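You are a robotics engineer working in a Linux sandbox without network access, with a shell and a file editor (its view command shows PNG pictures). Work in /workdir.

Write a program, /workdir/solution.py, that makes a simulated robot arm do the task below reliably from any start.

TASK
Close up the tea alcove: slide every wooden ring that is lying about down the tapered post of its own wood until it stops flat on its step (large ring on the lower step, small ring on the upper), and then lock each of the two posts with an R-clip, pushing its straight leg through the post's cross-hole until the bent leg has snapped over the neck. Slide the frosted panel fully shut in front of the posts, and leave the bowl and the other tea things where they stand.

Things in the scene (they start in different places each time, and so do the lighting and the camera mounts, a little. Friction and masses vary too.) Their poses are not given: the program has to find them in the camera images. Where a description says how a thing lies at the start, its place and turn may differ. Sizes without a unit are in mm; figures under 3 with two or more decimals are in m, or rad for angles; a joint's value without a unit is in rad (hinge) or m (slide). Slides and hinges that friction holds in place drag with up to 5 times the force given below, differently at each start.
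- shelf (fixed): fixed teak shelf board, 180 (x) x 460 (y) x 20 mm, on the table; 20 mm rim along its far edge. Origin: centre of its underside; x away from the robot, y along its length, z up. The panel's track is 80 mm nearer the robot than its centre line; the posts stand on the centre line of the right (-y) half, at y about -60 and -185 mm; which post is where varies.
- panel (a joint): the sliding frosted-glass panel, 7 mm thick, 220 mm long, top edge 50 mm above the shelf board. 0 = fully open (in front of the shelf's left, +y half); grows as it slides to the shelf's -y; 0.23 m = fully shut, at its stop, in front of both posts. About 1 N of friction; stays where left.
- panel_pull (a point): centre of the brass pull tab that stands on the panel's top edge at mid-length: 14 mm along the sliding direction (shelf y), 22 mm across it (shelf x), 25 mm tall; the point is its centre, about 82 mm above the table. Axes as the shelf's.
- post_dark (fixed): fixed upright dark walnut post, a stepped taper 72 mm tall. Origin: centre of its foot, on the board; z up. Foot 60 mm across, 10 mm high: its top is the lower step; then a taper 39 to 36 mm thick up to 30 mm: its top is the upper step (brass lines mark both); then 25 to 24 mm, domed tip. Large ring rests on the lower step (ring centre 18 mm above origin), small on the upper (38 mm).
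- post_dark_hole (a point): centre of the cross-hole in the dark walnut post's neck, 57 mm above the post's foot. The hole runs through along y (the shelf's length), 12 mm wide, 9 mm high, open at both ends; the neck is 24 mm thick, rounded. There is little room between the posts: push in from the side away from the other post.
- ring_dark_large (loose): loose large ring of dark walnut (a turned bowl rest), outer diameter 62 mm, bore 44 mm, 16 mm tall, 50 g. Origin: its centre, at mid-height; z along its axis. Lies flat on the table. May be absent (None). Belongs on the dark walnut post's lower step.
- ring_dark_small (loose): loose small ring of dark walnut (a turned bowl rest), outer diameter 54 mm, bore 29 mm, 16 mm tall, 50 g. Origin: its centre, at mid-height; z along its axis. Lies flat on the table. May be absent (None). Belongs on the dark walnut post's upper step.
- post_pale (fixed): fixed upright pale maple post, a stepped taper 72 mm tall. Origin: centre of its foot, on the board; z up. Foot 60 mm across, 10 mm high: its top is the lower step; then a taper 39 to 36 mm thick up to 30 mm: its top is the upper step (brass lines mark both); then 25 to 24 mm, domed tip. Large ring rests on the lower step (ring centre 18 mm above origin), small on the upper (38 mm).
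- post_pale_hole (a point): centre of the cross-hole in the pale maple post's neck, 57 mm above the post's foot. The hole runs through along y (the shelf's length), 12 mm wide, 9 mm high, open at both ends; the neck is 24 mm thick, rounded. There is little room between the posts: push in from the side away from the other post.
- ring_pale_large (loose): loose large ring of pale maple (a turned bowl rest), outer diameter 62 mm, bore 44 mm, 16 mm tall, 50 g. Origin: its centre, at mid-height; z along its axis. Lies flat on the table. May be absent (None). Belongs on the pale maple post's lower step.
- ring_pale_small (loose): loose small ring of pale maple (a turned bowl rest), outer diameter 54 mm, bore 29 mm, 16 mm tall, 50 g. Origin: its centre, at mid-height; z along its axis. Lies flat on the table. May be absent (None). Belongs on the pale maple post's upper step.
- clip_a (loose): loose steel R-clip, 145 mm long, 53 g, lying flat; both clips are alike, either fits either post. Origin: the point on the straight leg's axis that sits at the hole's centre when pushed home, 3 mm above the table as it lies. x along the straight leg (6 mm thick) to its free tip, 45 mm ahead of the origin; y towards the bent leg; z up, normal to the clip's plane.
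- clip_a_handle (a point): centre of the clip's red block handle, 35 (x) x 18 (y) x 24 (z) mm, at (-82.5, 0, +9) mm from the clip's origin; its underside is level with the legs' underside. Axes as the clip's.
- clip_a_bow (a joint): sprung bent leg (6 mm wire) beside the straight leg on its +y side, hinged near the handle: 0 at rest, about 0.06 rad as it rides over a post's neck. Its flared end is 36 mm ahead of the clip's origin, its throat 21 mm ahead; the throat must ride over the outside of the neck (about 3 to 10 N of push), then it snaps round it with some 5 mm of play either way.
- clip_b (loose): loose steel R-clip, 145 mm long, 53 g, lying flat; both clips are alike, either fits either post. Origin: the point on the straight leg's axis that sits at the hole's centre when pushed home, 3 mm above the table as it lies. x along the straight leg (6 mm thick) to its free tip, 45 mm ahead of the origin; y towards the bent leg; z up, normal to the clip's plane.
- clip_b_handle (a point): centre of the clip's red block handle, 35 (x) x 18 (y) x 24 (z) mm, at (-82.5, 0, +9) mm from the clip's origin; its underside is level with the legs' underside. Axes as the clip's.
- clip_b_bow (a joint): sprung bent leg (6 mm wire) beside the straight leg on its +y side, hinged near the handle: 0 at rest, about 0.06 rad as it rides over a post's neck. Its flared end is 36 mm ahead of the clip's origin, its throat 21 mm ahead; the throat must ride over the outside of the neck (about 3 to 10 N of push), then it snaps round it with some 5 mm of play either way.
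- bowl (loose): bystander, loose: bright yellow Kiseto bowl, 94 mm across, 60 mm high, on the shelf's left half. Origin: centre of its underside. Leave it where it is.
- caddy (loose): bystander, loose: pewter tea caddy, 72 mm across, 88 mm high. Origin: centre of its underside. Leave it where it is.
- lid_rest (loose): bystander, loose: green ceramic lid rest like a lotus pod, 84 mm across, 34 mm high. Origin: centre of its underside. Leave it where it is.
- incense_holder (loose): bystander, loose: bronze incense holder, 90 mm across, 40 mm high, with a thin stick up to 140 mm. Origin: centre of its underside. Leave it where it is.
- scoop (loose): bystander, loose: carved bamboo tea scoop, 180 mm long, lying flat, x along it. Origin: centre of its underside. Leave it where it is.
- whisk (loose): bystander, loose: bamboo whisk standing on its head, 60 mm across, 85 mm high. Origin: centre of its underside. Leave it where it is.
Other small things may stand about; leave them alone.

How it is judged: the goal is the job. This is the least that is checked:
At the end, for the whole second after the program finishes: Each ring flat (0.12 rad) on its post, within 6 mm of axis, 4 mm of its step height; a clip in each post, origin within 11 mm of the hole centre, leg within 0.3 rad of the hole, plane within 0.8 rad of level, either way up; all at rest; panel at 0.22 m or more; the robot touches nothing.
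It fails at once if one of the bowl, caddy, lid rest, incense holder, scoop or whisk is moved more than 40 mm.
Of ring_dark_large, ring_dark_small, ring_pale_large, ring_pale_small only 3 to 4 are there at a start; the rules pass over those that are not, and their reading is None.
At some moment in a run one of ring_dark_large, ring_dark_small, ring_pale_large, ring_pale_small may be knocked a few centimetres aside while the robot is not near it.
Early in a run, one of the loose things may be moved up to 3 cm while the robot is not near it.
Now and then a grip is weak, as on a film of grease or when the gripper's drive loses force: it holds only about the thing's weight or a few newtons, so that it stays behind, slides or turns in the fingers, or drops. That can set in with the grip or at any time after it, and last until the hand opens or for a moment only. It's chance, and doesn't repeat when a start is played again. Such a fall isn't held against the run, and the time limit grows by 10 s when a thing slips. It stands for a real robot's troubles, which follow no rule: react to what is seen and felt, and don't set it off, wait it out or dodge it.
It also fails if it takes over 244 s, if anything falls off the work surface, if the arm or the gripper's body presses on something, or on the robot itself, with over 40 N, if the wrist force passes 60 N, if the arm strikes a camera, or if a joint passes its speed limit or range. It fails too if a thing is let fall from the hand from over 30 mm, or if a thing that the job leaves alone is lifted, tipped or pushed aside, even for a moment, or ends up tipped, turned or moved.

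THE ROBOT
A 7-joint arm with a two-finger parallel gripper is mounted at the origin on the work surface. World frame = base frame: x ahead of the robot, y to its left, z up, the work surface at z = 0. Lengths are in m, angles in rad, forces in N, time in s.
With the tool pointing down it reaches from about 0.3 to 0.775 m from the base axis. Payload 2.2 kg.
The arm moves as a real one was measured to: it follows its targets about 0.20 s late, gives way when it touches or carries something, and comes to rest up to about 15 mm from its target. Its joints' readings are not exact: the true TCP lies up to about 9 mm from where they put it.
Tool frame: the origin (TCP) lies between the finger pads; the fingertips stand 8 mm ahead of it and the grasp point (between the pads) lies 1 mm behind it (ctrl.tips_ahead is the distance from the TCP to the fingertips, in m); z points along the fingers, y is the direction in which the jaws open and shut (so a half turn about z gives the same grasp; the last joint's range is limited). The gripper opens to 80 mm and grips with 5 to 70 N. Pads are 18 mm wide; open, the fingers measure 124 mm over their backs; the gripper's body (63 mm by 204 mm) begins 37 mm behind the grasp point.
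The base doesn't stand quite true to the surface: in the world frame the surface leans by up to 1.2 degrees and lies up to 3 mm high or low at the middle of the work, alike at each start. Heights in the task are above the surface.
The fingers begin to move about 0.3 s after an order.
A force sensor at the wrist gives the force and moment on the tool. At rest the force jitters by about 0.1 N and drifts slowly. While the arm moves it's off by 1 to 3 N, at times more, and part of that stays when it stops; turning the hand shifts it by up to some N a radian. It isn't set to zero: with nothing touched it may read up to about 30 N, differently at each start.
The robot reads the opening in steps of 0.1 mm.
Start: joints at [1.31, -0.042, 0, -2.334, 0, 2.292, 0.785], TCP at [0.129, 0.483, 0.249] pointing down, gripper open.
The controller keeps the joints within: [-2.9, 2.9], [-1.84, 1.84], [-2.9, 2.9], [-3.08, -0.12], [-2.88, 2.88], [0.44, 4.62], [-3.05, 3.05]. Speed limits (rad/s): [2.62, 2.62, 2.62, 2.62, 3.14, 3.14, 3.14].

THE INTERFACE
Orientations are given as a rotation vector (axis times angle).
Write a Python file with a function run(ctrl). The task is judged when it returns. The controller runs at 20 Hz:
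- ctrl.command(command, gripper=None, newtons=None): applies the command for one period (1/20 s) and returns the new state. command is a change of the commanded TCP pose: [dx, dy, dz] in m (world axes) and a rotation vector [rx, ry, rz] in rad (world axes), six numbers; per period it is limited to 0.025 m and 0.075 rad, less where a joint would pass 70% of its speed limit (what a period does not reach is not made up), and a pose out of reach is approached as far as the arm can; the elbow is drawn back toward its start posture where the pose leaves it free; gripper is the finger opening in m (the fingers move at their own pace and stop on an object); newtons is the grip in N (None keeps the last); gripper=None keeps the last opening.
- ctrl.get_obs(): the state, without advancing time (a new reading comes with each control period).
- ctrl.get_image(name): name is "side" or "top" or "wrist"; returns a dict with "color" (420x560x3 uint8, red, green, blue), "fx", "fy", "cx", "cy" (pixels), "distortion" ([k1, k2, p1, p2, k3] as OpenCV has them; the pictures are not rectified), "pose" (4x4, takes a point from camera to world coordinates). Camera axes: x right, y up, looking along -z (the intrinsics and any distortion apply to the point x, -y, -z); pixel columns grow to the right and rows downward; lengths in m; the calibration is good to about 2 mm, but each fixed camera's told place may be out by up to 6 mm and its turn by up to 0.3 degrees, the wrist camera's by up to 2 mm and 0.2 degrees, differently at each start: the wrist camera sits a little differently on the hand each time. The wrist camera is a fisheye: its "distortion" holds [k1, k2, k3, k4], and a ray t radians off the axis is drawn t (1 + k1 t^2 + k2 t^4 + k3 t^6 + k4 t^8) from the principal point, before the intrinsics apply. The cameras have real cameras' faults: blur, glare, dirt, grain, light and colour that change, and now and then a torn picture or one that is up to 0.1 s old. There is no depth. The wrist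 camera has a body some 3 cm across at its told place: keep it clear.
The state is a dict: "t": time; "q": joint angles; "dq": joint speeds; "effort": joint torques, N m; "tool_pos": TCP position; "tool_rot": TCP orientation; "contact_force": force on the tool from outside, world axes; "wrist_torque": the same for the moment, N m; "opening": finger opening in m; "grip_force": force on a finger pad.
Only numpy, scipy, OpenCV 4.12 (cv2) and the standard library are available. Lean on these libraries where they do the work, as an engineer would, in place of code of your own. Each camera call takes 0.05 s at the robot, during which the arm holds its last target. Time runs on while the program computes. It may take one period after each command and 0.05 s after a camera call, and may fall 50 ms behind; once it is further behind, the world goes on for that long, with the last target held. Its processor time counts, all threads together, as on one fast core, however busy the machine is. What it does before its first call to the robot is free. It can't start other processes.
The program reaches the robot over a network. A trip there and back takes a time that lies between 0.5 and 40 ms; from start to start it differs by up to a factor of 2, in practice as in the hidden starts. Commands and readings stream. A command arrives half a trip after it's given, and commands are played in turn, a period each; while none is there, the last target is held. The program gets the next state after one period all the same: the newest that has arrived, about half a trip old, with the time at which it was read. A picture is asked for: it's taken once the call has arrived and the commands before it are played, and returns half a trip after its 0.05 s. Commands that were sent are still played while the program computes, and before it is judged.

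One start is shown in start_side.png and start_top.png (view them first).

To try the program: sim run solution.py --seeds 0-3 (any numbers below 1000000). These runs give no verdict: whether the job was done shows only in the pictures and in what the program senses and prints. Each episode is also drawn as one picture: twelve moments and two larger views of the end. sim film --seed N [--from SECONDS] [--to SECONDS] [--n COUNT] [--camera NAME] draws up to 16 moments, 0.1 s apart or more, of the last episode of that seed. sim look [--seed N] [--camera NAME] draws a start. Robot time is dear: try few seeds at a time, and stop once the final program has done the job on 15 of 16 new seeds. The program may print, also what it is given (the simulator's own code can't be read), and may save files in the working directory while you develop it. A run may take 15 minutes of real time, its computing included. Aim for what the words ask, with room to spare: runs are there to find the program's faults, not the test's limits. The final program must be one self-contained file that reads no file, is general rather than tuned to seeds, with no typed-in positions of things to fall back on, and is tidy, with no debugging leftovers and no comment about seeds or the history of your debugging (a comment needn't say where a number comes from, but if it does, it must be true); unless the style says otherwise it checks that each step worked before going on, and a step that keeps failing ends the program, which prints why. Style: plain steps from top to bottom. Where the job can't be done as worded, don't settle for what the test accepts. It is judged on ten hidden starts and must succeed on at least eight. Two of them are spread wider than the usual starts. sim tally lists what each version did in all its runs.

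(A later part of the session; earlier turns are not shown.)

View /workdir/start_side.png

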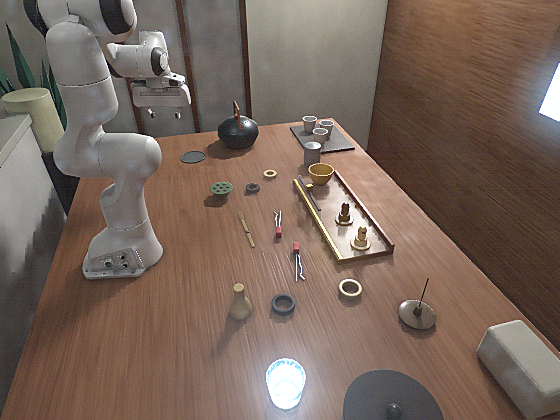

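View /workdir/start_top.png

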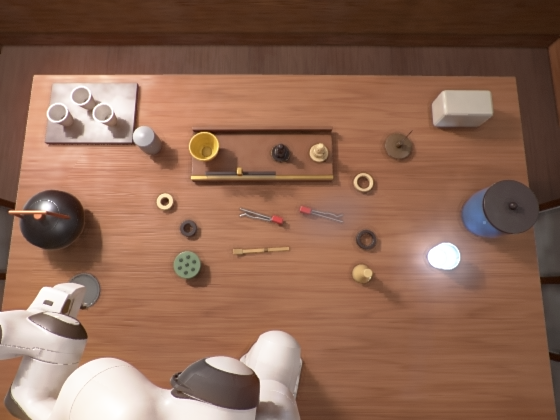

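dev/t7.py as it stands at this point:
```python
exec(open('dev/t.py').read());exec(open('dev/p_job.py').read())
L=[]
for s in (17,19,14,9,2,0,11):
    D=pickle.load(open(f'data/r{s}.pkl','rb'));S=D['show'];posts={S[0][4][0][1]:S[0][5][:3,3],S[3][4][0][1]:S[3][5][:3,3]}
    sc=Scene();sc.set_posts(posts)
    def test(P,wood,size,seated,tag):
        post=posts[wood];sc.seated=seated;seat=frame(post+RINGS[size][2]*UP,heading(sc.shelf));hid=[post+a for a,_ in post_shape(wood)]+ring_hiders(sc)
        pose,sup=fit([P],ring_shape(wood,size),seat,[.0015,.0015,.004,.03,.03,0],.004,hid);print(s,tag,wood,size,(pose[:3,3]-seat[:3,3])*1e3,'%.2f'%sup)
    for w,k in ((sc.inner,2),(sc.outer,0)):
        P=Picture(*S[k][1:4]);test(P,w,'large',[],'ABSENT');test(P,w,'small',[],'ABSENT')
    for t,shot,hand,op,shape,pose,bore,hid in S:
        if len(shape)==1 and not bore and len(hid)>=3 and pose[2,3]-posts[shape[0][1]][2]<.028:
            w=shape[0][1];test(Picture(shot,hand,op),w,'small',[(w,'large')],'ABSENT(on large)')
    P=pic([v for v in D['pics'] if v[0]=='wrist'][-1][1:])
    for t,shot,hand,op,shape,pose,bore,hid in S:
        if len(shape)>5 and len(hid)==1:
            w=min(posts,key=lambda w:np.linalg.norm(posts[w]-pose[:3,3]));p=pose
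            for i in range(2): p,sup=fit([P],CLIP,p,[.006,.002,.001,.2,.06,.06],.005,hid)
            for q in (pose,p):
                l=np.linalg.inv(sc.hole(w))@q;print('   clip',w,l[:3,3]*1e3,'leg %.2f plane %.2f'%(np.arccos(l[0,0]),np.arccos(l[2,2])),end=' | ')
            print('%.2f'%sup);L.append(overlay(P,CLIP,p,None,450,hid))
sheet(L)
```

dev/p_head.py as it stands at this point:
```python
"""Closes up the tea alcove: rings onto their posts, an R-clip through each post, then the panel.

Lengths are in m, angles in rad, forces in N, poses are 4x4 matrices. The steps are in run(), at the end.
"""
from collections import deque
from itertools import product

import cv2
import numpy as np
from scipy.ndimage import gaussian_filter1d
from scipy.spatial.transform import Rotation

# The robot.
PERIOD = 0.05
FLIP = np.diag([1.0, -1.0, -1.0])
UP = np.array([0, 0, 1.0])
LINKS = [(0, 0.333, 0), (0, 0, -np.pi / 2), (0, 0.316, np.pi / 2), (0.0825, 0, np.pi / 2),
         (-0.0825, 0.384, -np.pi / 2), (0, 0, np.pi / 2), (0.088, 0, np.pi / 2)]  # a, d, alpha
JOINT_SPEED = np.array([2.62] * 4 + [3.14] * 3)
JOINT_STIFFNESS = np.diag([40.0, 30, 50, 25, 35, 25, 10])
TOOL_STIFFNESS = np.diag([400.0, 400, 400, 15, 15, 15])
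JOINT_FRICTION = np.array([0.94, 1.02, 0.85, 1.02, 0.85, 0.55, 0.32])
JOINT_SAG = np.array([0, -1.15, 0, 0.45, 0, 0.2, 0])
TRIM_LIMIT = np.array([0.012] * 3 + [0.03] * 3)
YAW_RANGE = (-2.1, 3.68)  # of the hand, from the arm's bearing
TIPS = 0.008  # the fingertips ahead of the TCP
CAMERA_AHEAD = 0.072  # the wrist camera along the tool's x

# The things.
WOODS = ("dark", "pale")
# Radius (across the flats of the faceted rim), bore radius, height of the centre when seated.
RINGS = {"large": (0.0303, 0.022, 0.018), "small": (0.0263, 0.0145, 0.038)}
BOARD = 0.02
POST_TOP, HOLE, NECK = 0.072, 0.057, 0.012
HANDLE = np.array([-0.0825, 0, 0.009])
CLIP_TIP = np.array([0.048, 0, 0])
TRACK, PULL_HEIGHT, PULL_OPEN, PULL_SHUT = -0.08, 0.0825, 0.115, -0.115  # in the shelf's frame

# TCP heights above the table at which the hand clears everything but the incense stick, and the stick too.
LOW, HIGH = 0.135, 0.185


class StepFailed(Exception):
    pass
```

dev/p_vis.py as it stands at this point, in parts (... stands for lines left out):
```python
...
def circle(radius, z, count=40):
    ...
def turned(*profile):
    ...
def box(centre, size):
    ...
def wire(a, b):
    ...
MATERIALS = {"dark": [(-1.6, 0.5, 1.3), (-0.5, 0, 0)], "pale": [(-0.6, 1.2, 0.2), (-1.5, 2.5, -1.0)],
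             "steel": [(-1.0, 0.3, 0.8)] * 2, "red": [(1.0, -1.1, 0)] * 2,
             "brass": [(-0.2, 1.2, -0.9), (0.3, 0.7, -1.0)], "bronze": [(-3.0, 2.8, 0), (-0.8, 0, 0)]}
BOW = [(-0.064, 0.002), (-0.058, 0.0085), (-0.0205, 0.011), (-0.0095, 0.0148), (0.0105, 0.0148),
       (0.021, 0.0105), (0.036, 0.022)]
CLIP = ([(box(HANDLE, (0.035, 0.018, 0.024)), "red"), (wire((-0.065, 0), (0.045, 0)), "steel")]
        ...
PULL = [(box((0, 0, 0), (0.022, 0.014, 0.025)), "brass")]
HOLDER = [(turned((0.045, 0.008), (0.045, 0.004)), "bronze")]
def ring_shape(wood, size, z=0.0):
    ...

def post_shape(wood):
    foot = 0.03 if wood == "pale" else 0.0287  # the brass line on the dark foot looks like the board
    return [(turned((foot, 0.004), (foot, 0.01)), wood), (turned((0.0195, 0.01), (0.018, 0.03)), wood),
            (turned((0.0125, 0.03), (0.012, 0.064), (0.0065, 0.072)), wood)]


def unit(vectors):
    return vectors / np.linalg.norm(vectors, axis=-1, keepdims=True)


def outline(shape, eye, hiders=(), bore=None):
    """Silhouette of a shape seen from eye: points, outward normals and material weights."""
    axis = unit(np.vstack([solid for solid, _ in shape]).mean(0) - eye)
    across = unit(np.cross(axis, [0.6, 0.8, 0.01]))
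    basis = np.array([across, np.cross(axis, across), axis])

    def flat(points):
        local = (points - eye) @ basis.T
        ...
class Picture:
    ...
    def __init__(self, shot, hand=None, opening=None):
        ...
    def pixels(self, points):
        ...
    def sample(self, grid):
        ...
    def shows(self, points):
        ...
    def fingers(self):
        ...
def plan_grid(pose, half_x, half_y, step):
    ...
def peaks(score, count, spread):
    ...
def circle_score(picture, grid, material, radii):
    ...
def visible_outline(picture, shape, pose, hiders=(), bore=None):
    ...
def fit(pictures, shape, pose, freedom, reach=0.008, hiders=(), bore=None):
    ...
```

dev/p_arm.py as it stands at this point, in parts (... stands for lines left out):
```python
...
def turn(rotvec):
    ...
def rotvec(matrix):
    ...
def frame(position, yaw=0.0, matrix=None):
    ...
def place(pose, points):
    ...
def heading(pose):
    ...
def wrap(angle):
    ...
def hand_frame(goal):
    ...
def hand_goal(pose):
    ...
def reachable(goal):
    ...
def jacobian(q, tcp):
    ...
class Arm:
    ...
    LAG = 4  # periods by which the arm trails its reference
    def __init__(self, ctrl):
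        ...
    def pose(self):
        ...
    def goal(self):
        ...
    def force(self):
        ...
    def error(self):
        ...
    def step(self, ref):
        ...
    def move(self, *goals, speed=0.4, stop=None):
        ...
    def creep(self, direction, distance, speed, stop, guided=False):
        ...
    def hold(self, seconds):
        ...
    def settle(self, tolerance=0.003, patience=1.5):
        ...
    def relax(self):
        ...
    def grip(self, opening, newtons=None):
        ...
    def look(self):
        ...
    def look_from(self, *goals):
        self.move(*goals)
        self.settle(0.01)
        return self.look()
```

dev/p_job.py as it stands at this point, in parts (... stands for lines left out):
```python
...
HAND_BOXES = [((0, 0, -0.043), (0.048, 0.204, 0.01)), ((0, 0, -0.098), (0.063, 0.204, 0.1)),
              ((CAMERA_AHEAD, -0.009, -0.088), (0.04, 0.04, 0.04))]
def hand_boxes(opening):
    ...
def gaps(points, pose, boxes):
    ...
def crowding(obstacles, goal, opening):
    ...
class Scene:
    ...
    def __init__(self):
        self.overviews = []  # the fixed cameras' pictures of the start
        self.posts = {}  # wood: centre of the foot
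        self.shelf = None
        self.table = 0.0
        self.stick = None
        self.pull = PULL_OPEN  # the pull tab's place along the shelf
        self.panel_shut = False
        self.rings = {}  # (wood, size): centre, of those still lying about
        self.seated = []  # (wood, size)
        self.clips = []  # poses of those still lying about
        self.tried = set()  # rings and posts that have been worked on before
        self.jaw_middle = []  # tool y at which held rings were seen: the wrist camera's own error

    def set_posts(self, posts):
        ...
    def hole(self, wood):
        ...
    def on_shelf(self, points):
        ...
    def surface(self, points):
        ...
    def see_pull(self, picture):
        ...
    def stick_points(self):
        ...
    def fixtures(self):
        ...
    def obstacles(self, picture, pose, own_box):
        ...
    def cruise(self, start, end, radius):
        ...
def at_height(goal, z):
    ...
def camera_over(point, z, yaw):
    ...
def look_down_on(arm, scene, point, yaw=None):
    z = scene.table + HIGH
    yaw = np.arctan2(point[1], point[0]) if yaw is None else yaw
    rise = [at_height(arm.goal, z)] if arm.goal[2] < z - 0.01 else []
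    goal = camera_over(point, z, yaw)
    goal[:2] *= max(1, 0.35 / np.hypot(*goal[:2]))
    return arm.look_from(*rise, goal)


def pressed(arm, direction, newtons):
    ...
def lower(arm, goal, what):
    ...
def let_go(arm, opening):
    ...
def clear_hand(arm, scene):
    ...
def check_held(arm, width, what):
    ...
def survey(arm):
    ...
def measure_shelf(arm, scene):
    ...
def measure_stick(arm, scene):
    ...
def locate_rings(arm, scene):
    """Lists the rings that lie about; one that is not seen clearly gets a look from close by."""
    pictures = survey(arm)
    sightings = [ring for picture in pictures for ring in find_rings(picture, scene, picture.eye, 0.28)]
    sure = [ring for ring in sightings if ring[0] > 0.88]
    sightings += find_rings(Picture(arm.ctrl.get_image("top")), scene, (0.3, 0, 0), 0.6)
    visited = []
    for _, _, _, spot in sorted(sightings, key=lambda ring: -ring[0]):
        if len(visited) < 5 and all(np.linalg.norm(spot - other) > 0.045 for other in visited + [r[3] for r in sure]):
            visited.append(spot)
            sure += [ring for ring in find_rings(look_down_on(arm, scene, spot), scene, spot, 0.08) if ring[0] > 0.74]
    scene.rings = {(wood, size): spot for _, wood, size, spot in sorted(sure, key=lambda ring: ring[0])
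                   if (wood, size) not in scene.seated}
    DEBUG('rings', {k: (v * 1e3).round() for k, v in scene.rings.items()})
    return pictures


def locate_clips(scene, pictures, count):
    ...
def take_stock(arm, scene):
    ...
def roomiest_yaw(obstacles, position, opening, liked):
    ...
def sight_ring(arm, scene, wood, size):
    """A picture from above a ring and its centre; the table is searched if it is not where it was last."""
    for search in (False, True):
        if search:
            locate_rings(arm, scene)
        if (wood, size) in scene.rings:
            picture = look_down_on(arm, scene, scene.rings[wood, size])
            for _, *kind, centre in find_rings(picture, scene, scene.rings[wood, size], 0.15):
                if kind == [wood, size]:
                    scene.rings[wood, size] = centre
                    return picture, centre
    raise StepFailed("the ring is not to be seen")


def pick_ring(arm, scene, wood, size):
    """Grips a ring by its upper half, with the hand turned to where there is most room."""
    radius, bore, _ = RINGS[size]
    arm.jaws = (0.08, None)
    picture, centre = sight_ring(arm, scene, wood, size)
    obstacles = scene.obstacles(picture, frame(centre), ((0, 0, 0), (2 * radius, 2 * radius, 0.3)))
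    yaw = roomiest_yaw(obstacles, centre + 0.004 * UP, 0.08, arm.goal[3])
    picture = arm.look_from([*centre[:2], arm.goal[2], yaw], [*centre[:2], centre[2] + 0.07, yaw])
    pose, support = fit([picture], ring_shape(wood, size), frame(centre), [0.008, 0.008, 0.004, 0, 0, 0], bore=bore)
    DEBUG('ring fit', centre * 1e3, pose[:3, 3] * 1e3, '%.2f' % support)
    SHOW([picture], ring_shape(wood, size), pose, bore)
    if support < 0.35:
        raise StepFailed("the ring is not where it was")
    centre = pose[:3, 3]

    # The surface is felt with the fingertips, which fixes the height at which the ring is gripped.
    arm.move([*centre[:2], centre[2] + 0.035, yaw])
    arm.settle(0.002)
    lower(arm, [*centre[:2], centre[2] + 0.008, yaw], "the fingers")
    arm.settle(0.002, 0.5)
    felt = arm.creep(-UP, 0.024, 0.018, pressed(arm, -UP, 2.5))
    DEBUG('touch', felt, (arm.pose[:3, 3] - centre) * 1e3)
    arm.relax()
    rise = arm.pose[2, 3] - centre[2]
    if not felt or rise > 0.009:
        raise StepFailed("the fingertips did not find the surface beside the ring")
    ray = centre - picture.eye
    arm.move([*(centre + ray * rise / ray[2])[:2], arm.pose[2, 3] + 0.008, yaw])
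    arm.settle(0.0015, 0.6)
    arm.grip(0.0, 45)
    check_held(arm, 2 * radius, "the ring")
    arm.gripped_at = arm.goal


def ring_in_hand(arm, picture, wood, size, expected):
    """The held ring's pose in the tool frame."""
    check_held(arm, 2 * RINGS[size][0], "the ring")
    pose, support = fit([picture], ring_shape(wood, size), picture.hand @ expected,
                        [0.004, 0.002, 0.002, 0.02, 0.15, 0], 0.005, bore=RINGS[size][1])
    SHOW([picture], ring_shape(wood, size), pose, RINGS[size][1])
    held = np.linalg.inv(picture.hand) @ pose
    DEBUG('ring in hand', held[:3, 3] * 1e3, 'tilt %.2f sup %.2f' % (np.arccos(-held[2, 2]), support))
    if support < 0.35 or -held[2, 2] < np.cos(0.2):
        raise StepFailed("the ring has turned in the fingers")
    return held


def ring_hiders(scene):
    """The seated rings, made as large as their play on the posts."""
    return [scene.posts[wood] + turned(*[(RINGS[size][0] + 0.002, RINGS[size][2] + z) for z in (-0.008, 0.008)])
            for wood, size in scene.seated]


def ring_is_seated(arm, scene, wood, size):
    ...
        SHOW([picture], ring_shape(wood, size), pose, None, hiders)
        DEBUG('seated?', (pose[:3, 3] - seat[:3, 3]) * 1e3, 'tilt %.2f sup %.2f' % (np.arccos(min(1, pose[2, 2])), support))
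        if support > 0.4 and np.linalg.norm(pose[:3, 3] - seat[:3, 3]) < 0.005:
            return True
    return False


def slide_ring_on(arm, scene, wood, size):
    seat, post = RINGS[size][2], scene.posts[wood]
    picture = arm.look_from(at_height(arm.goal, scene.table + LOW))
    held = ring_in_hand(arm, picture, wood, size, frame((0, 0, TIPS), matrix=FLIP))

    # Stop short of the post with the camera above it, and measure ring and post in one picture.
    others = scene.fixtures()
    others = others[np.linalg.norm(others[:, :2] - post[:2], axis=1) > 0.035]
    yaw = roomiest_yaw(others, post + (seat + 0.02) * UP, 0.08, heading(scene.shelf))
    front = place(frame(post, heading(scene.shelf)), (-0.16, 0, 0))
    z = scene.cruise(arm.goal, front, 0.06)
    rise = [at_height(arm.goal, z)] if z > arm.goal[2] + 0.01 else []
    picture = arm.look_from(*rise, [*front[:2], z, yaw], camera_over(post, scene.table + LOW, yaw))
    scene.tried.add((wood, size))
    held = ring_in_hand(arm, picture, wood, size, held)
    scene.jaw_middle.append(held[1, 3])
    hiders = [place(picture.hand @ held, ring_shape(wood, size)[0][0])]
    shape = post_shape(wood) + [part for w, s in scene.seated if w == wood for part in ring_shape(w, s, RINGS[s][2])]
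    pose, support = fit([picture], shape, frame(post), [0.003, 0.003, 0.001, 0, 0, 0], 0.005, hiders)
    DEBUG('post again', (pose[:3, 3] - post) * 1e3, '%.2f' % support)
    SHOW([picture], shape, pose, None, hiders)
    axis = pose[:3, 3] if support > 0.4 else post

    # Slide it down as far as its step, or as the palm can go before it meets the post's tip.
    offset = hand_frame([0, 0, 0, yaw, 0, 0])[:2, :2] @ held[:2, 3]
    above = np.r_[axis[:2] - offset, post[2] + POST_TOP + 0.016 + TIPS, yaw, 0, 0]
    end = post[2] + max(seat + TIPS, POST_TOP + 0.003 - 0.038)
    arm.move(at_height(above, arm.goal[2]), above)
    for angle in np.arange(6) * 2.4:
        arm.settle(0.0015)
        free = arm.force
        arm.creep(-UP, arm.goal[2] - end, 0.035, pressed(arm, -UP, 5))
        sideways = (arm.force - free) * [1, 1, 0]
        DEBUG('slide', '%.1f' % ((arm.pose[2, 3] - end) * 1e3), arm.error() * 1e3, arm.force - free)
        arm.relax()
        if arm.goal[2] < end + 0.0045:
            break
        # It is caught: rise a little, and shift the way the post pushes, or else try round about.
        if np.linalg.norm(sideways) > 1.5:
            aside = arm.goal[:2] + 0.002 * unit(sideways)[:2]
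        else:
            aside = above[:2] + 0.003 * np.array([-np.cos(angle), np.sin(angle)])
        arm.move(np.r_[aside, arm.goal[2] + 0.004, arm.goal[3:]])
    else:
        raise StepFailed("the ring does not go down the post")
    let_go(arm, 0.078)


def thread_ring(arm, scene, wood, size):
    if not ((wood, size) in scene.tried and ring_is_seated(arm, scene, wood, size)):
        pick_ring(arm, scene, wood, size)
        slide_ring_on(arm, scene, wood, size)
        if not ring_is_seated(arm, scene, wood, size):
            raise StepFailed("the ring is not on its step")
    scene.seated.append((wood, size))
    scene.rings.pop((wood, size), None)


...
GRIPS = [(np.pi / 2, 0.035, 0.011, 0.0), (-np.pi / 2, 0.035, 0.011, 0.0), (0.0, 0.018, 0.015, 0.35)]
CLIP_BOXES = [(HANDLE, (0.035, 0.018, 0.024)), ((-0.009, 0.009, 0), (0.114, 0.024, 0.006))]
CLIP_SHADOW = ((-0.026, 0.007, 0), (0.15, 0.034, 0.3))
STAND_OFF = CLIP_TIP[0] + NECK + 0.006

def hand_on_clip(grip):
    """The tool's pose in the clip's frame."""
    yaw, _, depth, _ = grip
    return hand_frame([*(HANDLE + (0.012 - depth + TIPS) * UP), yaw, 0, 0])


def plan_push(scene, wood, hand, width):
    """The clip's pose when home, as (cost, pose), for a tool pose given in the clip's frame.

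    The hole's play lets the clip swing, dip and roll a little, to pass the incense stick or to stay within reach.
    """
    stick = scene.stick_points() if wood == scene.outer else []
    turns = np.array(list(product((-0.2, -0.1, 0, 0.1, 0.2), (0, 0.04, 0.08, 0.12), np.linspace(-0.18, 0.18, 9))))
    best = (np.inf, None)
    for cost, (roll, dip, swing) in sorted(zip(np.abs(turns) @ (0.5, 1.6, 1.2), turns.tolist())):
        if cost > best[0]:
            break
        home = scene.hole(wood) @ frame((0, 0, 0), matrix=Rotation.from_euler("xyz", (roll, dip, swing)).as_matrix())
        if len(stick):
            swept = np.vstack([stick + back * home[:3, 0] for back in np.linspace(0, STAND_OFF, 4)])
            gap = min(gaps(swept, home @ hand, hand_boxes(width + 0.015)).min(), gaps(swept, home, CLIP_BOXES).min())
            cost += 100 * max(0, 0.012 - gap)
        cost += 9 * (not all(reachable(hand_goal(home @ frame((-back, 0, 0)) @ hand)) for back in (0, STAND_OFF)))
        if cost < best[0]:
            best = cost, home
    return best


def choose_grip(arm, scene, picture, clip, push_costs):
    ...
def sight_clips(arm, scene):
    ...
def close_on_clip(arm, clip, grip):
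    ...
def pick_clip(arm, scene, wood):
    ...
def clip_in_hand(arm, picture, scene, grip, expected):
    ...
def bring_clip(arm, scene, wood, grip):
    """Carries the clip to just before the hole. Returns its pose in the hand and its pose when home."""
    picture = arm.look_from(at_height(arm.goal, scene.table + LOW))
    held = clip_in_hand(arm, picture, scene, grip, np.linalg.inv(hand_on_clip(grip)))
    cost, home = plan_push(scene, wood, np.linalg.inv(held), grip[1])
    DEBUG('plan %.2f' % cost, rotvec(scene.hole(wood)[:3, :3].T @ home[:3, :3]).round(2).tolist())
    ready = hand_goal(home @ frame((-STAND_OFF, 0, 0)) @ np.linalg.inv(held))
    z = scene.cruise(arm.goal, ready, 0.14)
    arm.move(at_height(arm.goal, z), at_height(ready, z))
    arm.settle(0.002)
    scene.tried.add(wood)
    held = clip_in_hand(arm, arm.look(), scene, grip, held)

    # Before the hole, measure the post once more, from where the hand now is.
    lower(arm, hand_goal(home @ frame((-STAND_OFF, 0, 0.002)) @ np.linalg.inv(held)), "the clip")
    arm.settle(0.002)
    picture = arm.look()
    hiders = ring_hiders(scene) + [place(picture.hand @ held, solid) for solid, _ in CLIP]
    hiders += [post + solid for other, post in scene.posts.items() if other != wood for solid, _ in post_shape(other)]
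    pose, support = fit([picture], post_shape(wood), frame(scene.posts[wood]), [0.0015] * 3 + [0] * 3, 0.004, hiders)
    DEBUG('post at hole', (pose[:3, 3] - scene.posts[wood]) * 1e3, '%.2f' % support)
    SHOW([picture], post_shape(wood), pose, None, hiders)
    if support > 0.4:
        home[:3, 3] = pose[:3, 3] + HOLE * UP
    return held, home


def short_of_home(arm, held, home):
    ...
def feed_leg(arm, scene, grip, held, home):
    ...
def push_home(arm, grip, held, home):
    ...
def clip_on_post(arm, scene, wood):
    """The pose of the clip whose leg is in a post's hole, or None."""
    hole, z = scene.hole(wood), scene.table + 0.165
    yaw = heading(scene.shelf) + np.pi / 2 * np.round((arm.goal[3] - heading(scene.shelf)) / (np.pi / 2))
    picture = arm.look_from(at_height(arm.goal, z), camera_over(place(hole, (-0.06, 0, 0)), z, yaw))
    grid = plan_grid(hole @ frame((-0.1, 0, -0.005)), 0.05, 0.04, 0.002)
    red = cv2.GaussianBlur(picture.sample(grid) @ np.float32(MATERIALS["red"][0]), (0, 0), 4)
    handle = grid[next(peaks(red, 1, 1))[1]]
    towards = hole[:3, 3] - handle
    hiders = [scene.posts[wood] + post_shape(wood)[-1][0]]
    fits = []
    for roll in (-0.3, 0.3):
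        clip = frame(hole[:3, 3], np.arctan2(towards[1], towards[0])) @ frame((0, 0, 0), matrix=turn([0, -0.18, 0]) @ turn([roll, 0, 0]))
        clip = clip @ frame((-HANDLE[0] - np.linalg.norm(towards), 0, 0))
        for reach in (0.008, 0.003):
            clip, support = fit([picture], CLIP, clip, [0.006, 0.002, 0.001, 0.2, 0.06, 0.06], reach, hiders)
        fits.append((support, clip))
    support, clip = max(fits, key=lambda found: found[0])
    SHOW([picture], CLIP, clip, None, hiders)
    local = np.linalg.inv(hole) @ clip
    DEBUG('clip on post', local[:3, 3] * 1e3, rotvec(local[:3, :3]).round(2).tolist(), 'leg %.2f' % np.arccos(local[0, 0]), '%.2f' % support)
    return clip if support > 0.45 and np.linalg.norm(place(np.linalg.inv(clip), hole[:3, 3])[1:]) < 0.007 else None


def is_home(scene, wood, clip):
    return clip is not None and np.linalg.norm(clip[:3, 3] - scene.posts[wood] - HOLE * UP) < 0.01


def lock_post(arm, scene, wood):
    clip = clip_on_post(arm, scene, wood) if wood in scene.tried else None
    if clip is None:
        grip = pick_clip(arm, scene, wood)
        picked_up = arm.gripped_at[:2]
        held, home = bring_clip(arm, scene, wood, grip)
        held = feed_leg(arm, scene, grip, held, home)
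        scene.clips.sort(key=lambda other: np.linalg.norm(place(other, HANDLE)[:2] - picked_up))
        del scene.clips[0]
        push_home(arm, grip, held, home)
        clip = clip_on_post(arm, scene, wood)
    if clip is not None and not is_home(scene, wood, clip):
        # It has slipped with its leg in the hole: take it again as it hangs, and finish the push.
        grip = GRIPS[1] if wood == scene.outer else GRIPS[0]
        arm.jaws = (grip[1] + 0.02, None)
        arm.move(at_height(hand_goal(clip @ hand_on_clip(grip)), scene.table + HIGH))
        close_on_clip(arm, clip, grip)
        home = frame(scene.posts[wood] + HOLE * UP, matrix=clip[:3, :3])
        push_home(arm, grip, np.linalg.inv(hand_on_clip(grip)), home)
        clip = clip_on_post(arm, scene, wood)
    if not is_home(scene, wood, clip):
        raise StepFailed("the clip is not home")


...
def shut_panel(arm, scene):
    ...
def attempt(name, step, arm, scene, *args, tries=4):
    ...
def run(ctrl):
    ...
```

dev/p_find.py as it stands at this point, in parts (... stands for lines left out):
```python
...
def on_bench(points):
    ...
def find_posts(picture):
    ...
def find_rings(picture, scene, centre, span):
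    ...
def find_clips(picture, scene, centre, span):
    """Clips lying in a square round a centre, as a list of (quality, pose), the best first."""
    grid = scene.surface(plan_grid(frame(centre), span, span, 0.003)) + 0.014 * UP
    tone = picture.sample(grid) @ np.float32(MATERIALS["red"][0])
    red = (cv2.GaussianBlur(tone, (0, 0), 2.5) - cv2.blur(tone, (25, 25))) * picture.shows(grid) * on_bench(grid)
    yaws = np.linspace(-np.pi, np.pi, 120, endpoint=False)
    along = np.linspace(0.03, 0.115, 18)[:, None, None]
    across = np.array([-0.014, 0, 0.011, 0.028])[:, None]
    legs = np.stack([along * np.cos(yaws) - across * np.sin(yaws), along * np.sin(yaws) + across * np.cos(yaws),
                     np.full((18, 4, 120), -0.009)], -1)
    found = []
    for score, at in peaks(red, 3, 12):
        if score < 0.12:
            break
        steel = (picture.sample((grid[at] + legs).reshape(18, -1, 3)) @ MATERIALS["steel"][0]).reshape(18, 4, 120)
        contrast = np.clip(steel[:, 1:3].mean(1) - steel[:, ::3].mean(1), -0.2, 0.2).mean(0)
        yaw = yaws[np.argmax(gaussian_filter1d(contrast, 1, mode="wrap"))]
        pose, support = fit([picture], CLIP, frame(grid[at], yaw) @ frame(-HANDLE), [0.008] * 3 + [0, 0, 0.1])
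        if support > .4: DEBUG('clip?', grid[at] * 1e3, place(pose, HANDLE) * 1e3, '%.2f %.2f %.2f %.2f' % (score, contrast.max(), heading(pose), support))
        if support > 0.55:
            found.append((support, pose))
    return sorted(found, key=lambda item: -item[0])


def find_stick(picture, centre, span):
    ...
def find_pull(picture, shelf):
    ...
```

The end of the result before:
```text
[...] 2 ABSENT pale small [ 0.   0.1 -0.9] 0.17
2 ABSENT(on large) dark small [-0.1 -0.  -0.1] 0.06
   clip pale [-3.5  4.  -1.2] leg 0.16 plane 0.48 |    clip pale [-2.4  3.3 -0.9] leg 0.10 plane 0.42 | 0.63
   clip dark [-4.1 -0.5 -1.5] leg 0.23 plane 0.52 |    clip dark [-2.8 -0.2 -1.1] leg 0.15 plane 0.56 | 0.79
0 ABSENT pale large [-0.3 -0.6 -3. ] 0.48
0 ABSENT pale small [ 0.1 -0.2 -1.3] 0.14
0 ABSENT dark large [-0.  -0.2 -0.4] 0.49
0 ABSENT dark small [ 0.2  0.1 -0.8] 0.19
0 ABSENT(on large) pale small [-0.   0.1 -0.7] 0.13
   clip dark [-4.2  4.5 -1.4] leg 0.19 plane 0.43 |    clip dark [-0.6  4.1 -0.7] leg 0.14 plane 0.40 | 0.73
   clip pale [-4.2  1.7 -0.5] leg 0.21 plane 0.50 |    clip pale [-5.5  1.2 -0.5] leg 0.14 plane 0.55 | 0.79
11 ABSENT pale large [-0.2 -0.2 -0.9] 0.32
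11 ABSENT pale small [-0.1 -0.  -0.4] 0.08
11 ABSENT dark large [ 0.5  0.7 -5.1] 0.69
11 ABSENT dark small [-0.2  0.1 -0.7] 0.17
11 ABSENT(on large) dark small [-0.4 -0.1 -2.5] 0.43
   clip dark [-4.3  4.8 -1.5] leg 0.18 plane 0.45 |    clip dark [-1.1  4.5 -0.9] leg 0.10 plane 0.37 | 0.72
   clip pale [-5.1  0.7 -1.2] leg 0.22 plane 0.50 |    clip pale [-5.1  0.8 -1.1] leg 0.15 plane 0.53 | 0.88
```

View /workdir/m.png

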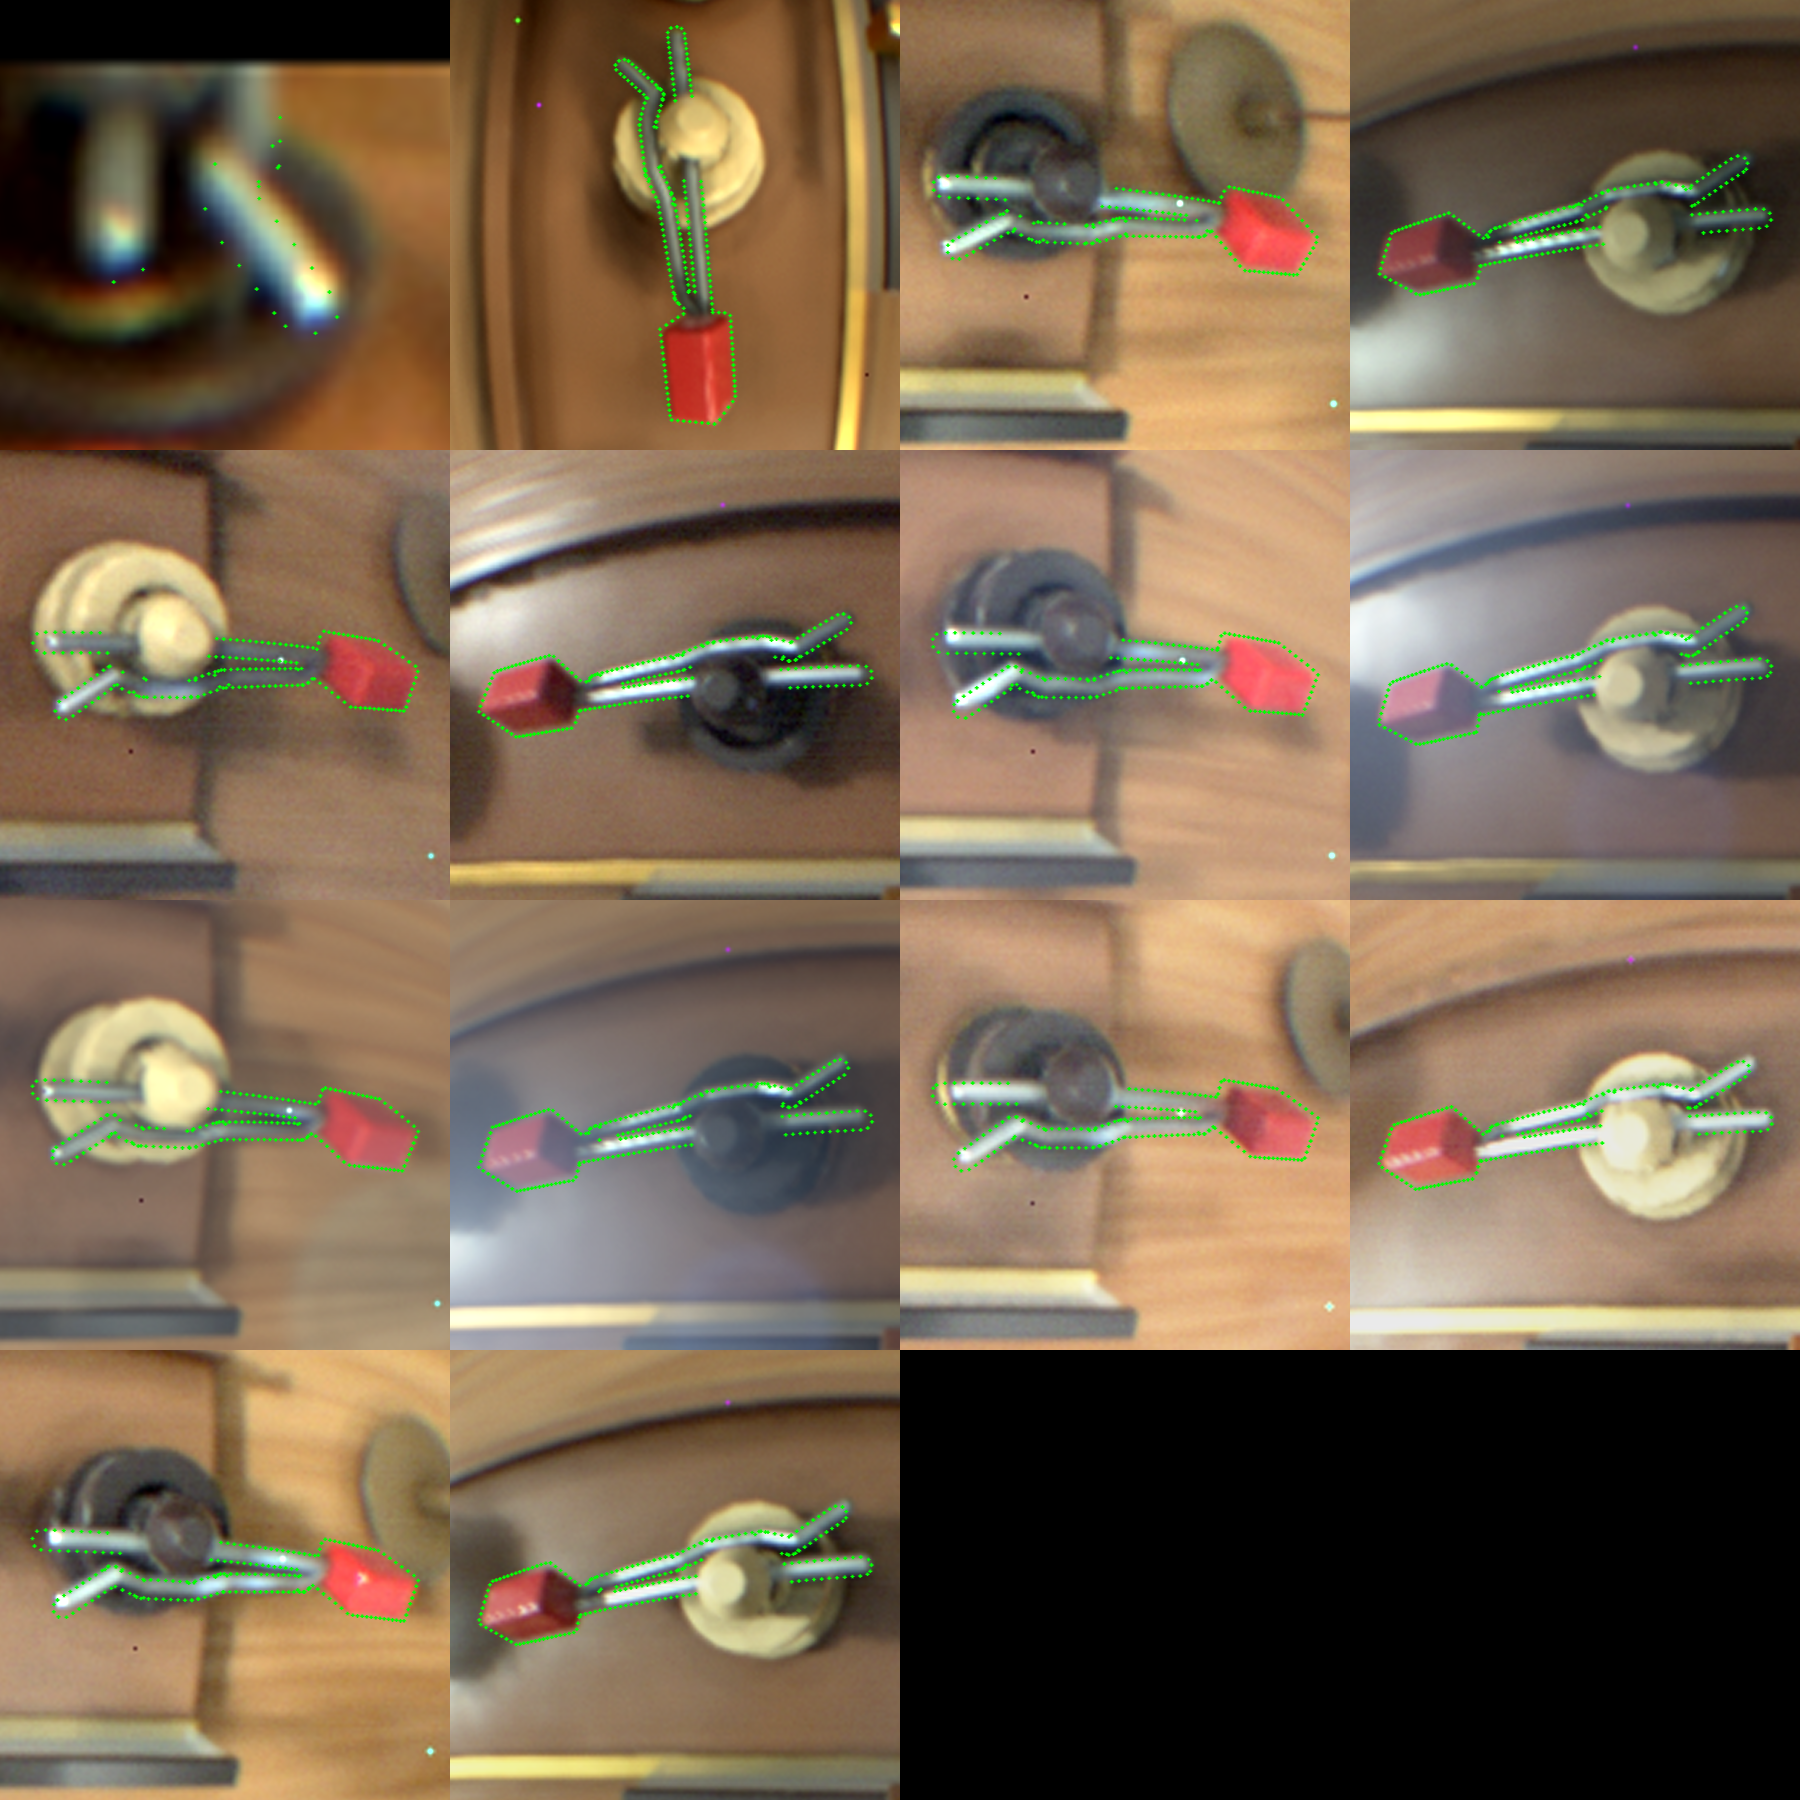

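```bash
cd /workdir; cat > dev/t7.py <<'E'
exec(open('dev/t.py').read());exec(open('dev/p_job.py').read())
R={}
def inflate(solid,d):
    c=solid.mean(0);v=solid-c;v[:,2]=0;return solid+d*unit(v)+[0,0,0]
for s in (17,19,14,9,2,0,11):
    D=pickle.load(open(f'data/r{s}.pkl','rb'));S=D['show'];posts={S[0][4][0][1]:S[0][5][:3,3],S[3][4][0][1]:S[3][5][:3,3]}
    sc=Scene();sc.set_posts(posts)
    def test(P,wood,size,seated,tag):
        post=posts[wood];sc.seated=seated;seat=frame(post+RINGS[size][2]*UP,heading(sc.shelf))
        hid=[post+inflate(a,.004) for a,_ in post_shape(wood)]+[inflate(a,.002) for a in ring_hiders(sc)]
        pose,sup=fit([P],ring_shape(wood,size),seat,[.0015,.0015,.003,.03,.03,0],.004,hid)
        p,n,w=visible_outline(P,ring_shape(wood,size),seat,hid)
        c=P.sample(p[:,None]+np.array([-.004,.004])[:,None]*n[:,None]);con=np.max(np.einsum('nc,nkc->nk',c[:,0]-c[:,1],w),1)
        R.setdefault((wood,size,tag),[]).append('%.2f/%.0f/%.2f(%d)'%(sup,np.linalg.norm(pose[:3,3]-seat[:3,3])*1e3,np.median(con),len(p)))
    for w,k in ((sc.inner,2),(sc.outer,0)):
        P=Picture(*S[k][1:4]);test(P,w,'large',[],'ABSENT');test(P,w,'small',[],'ABSENT')
    seated=[]
    for t,shot,hand,op,shape,pose,bore,hid in S:
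        if len(shape)==1 and not bore and len(hid)>=3:
            w=shape[0][1];size='large' if pose[2,3]-posts[w][2]<.028 else 'small';P=Picture(shot,hand,op);test(P,w,size,list(seated),'present');seated.append((w,size))
            if size=='large':test(P,w,'small',list(seated),'ABSENT')
for k in sorted(R):print(k,*R[k])
E
python3 dev/t7.py
```

```text
('dark', 'large', 'ABSENT') 0.15/2/0.08(18) 0.19/2/0.14(17) 0.12/0/0.05(19) 0.16/1/0.10(17) 0.00/0/0.04(20) 0.20/0/0.07(18) 0.35/2/0.11(17)
('dark', 'large', 'present') 0.60/3/0.43(20) 0.75/2/0.48(20) 0.74/1/0.50(19) 0.74/2/0.24(20) 0.89/1/0.40(19) 0.79/1/0.47(20)
('dark', 'small', 'ABSENT') 0.07/1/0.07(18) 0.28/1/0.13(14) 0.26/0/0.03(19) 0.44/1/0.13(14) 0.07/0/0.04(20) 0.43/0/0.07(12) 0.05/0/0.06(18) 0.03/0/0.02(14) 0.00/0/0.03(20) 0.00/0/0.05(13) 0.06/0/0.03(19) 0.17/0/0.05(20) 0.29/1/0.19(14)
('dark', 'small', 'present') 0.76/1/0.23(14) 1.00/1/0.42(12) 0.70/2/0.44(21) 0.38/1/0.53(13)
('pale', 'large', 'ABSENT') 0.00/0/0.00(17) 0.01/0/-0.00(16) 0.25/1/0.08(16) 0.00/0/0.01(17) 0.06/0/-0.01(16) 0.05/0/0.01(17) 0.00/0/0.01(16)
('pale', 'large', 'present') 1.00/2/0.80(17) 1.00/2/0.66(17) 0.73/2/0.26(18) 0.89/1/0.58(17) 1.00/1/0.52(17)
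('pale', 'small', 'ABSENT') 0.00/0/0.00(19) 0.08/0/0.20(12) 0.00/0/0.02(19) 0.11/0/0.12(12) 0.16/0/0.08(18) 0.01/0/0.07(14) 0.00/0/0.01(20) 0.03/0/0.03(12) 0.00/0/0.00(17) 0.02/0/0.01(19) 0.08/0/0.01(12) 0.00/0/0.02(20)
('pale', 'small', 'present') 0.46/1/0.63(12) 0.57/2/0.66(12) 0.50/1/0.15(13) 0.71/2/0.38(12) 0.95/2/0.54(18) 0.50/0/0.37(12) 0.65/2/0.61(18)
```

```bash
cd /workdir; python3 - <<'E'
s=open('dev/t7.py').read()
s=s.replace("        R.setdefault","""        o,b,_=RINGS[size];ref=np.median(P.sample(place(seat,circle((o+b)/2,.008))[None])[0],0)
        M=np.array([[.33,.33,.33],[-1.5,1.5,0],[-1,0,1]]).T
        do=np.linalg.norm((c[:,0]-c[:,1])@M,axis=1);dr=np.linalg.norm((c[:,0]-ref)@M,axis=1);con=do/(do+dr)
        R.setdefault""").replace("[-.004,.004]","[-.0035,.005]")
open('dev/t7.py','w').write(s)
E
python3 dev/t7.py
```

```text
('dark', 'large', 'ABSENT') 0.15/2/0.24(18) 0.19/2/0.22(17) 0.12/0/0.14(19) 0.16/1/0.26(17) 0.00/0/0.15(20) 0.20/0/0.21(18) 0.35/2/0.25(17)
('dark', 'large', 'present') 0.60/3/0.45(20) 0.75/2/0.82(20) 0.74/1/0.80(19) 0.74/2/0.53(20) 0.89/1/0.86(19) 0.79/1/0.74(20)
('dark', 'small', 'ABSENT') 0.07/1/0.24(18) 0.28/1/0.23(14) 0.26/0/0.23(19) 0.44/1/0.29(14) 0.07/0/0.18(20) 0.43/0/0.13(12) 0.05/0/0.55(18) 0.03/0/0.16(14) 0.00/0/0.15(20) 0.00/0/0.13(13) 0.06/0/0.13(19) 0.17/0/0.24(20) 0.29/1/0.24(14)
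('dark', 'small', 'present') 0.76/1/0.57(14) 1.00/1/0.92(12) 0.70/2/0.76(21) 0.38/1/0.54(13)
('pale', 'large', 'ABSENT') 0.00/0/0.42(17) 0.01/0/0.24(16) 0.25/1/0.29(16) 0.00/0/0.32(17) 0.06/0/0.26(16) 0.05/0/0.46(17) 0.00/0/0.23(16)
('pale', 'large', 'present') 1.00/2/0.92(17) 1.00/2/0.86(17) 0.73/2/0.68(18) 0.89/1/0.85(17) 1.00/1/0.92(17)
('pale', 'small', 'ABSENT') 0.00/0/0.34(19) 0.08/0/0.27(12) 0.00/0/0.21(19) 0.11/0/0.27(12) 0.16/0/0.23(18) 0.01/0/0.35(14) 0.00/0/0.22(20) 0.03/0/0.24(12) 0.00/0/0.21(17) 0.02/0/0.35(19) 0.08/0/0.16(12) 0.00/0/0.21(20)
('pale', 'small', 'present') 0.46/1/0.91(12) 0.57/2/0.90(12) 0.50/1/0.43(13) 0.71/2/0.87(12) 0.95/2/0.89(18) 0.50/0/0.96(12) 0.65/2/0.90(18)
```

```bash
cd /workdir; python3 - <<'E'
exec(open('dev/ed.py').read())
H.sub("LOW, HIGH = 0.135, 0.185","LOW, HIGH = 0.135, 0.195")
V.sub('''def unit(vectors):
    return vectors / np.linalg.norm(vectors, axis=-1, keepdims=True)
''','''def unit(vectors):
    return vectors / np.linalg.norm(vectors, axis=-1, keepdims=True)


def widened(solid, margin):
    return solid + margin * unit((solid - solid.mean(0)) * [1, 1, 0])
''')
A.sub('''        self.move(*goals)
        self.settle(0.01)''','''        """Goes to a viewpoint, or as near to it as is comfortable, and looks."""
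        goal = np.array(goals[-1], float)
        radius = np.hypot(*goal[:2])
        goal[:2] *= np.clip(radius, 0.33, max(0.775, np.hypot(*self.goal[:2]))) / radius
        self.move(*goals[:-1], goal)
        self.settle(0.01)''')
J.sub('''    goal = camera_over(point, z, yaw)
    goal[:2] *= max(1, 0.35 / np.hypot(*goal[:2]))
    return arm.look_from(*rise, goal)''','''    return arm.look_from(*rise, camera_over(point, z, yaw))''')
J.between("def ring_hiders","def slide_ring_on",'''def seated_solids(scene, margin):
    return [scene.posts[wood] + widened(ring_shape(wood, size, RINGS[size][2])[0][0], margin)
            for wood, size in scene.seated]


def ring_is_seated(arm, scene, wood, size):
    """Looks aslant, from either side if need be, at the part of the seated ring that stands out from the post."""
    post, yaw, z = scene.posts[wood], heading(scene.shelf), scene.table + 0.165
    radius, bore, height = RINGS[size]
    shape, seat = ring_shape(wood, size), frame(post + height * UP, yaw)
    hiders = [post + widened(solid, 0.004) for solid, _ in post_shape(wood)] + seated_solids(scene, 0.004)
    for side in ((0.16, -0.16) if wood == scene.inner else (-0.16, 0.16)):
        picture = arm.look_from(at_height(arm.goal, z), camera_over(place(seat, (-0.09, side, 0)), z, yaw))
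        pose, support = fit([picture], shape, seat, [0.0015, 0.0015, 0.003, 0.03, 0.03, 0], 0.004, hiders)
        points, normals, _ = visible_outline(picture, shape, seat, hiders)
        inside, outside = picture.sample(np.array([points - 0.0035 * normals, points + 0.005 * normals])) @ SHADE_AND_HUE
        face = np.median(picture.sample(place(seat, circle((radius + bore) / 2, 0.008))[None])[0], axis=0) @ SHADE_AND_HUE
        unlike_board, unlike_face = np.linalg.norm([inside - outside, inside - face], axis=2)
        likeness = np.median(unlike_board / (unlike_board + unlike_face))
        SHOW([picture], shape, pose, None, hiders)
        DEBUG('seated?', (pose[:3, 3] - seat[:3, 3]) * 1e3, 'sup %.2f like %.2f sum %.2f' % (support, likeness, support + likeness))
        if support + likeness > 0.8 and np.linalg.norm(pose[:3, 3] - seat[:3, 3]) < 0.0055:
            return True
    return False


''')
V.sub("BOW = [","SHADE_AND_HUE = np.array([[0.33, 0.33, 0.33], [-1.5, 1.5, 0], [-1, 0, 1]]).T\nBOW = [")
J.sub("ring_hiders(scene) + [place","seated_solids(scene, 0.0025) + [place")
J.sub("    scene.tried.add((wood, size))\n","")
J.sub("self.tried = set()  # rings and posts that have been worked on before","self.tried = set()  # posts to which a clip has been brought")
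J.sub('''"""A picture from above a ring and its centre; the table is searched if it is not where it was last."""''','''"""A picture from above a lying ring, or None; the table is searched if it is not where it was last."""''')
J.sub('''                    return picture, centre
    raise StepFailed("the ring is not to be seen")''','''                    return picture
    return None''')
J.sub("def pick_ring(arm, scene, wood, size):","def pick_ring(arm, scene, picture, wood, size):")
J.sub('''    picture, centre = sight_ring(arm, scene, wood, size)
''','''    centre = scene.rings[wood, size]
''')
J.between("    let_go(arm, 0.078)","    scene.seated.append",'''    check_held(arm, 2 * RINGS[size][0], "the ring")
    let_go(arm, 0.078)


def thread_ring(arm, scene, wood, size):
    picture = sight_ring(arm, scene, wood, size)
    if picture:
        pick_ring(arm, scene, picture, wood, size)
        slide_ring_on(arm, scene, wood, size)
    if not ring_is_seated(arm, scene, wood, size):
        raise StepFailed("the ring is not on its step" if picture else "the ring is nowhere to be seen")
''')
# clips that are already in a post
J.sub("        self.tried = set()","        self.locked = []  # poses of the clips that are home\n        self.tried = set()")
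D.sub('''    yaws = np.linspace''','''    for clip in scene.locked:
        red *= np.linalg.norm(np.cross(unit(grid - picture.eye), place(clip, HANDLE) - picture.eye), axis=2) > 0.035
    yaws = np.linspace''')
J.sub('''        raise StepFailed("the clip is not home")
''','''        raise StepFailed("the clip is not home")
    scene.locked.append(clip)
''')
J.sub('''    yaw = heading(scene.shelf) + np.pi / 2 * np.round((arm.goal[3] - heading(scene.shelf)) / (np.pi / 2))
    picture = arm.look_from(at_height(arm.goal, z), camera_over(place(hole, (-0.06, 0, 0)), z, yaw))
''','''    views = [camera_over(place(hole, (-0.06, 0, 0)), z, heading(scene.shelf) + k * np.pi / 2) for k in (-1, 0, 1, 2)]
    view = min(views, key=lambda goal: abs(goal[3] - arm.goal[3]) + 9 * (not reachable(np.r_[goal, 0, 0])))
    picture = arm.look_from(at_height(arm.goal, z), view)
''')
J.sub("np.linalg.norm(place(np.linalg.inv(clip), hole[:3, 3])[1:]) < 0.007","np.linalg.norm(place(np.linalg.inv(clip), hole[:3, 3])[1:]) < 0.008")
J.sub('''    return clip is not None and np.linalg.norm(clip[:3, 3] - scene.posts[wood] - HOLE * UP) < 0.01''','''    return clip is not None and abs(place(np.linalg.inv(scene.hole(wood)), clip[:3, 3])[0]) < 0.0095''')
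J.sub('''def plan_push(''','''def stick_gap(scene, home, hand, width):
    """How near hand and clip come to the incense stick on the way to a pose; hand is in the clip's frame."""
    if scene.stick is None:
        return np.inf
    swept = np.vstack([scene.stick_points() + back * home[:3, 0] for back in np.linspace(0, STAND_OFF, 4)])
    return min(gaps(swept, home @ hand, hand_boxes(width + 0.015)).min(), gaps(swept, home, CLIP_BOXES).min())


def plan_push(''')
J.sub('''    stick = scene.stick_points() if wood == scene.outer else []
''','')
J.between("        if len(stick):","        cost += 9 *",'''        cost += 100 * max(0, 0.012 - stick_gap(scene, home, hand, width))
''')
J.between("        # It has slipped with","        clip = clip_on_post(arm, scene, wood)\n    if not is_home",'''        push_again(arm, scene, wood, clip)
''')
J.sub('''def lock_post(''','''def push_again(arm, scene, wood, clip):
    """Takes hold of a clip that hangs with its leg part way in the hole, and finishes the push."""
    grip = GRIPS[1] if wood == scene.outer else GRIPS[0]
    hand, home = hand_on_clip(grip), frame(scene.posts[wood] + HOLE * UP, matrix=clip[:3, :3])
    goal = hand_goal(clip @ hand)
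    if not reachable(goal) or stick_gap(scene, home, hand, grip[1]) < 0.003:
        raise StepFailed("the clip hangs part way in the hole, where the hand has no room")
    arm.jaws = (grip[1] + 0.02, None)
    arm.move(at_height(goal, scene.table + HIGH))
    close_on_clip(arm, clip, grip)
    push_home(arm, grip, np.linalg.inv(hand), home)


def lock_post(''')
E
sim film --seed 17 --from 105 --to 114 --n 12 --camera wrist; sim film --seed 17 --from 105 --to 114 --n 6 --camera side
```

```text
picture: /workdir/pics/part_0_17.png
picture: /workdir/pics/part_1_17.png
```

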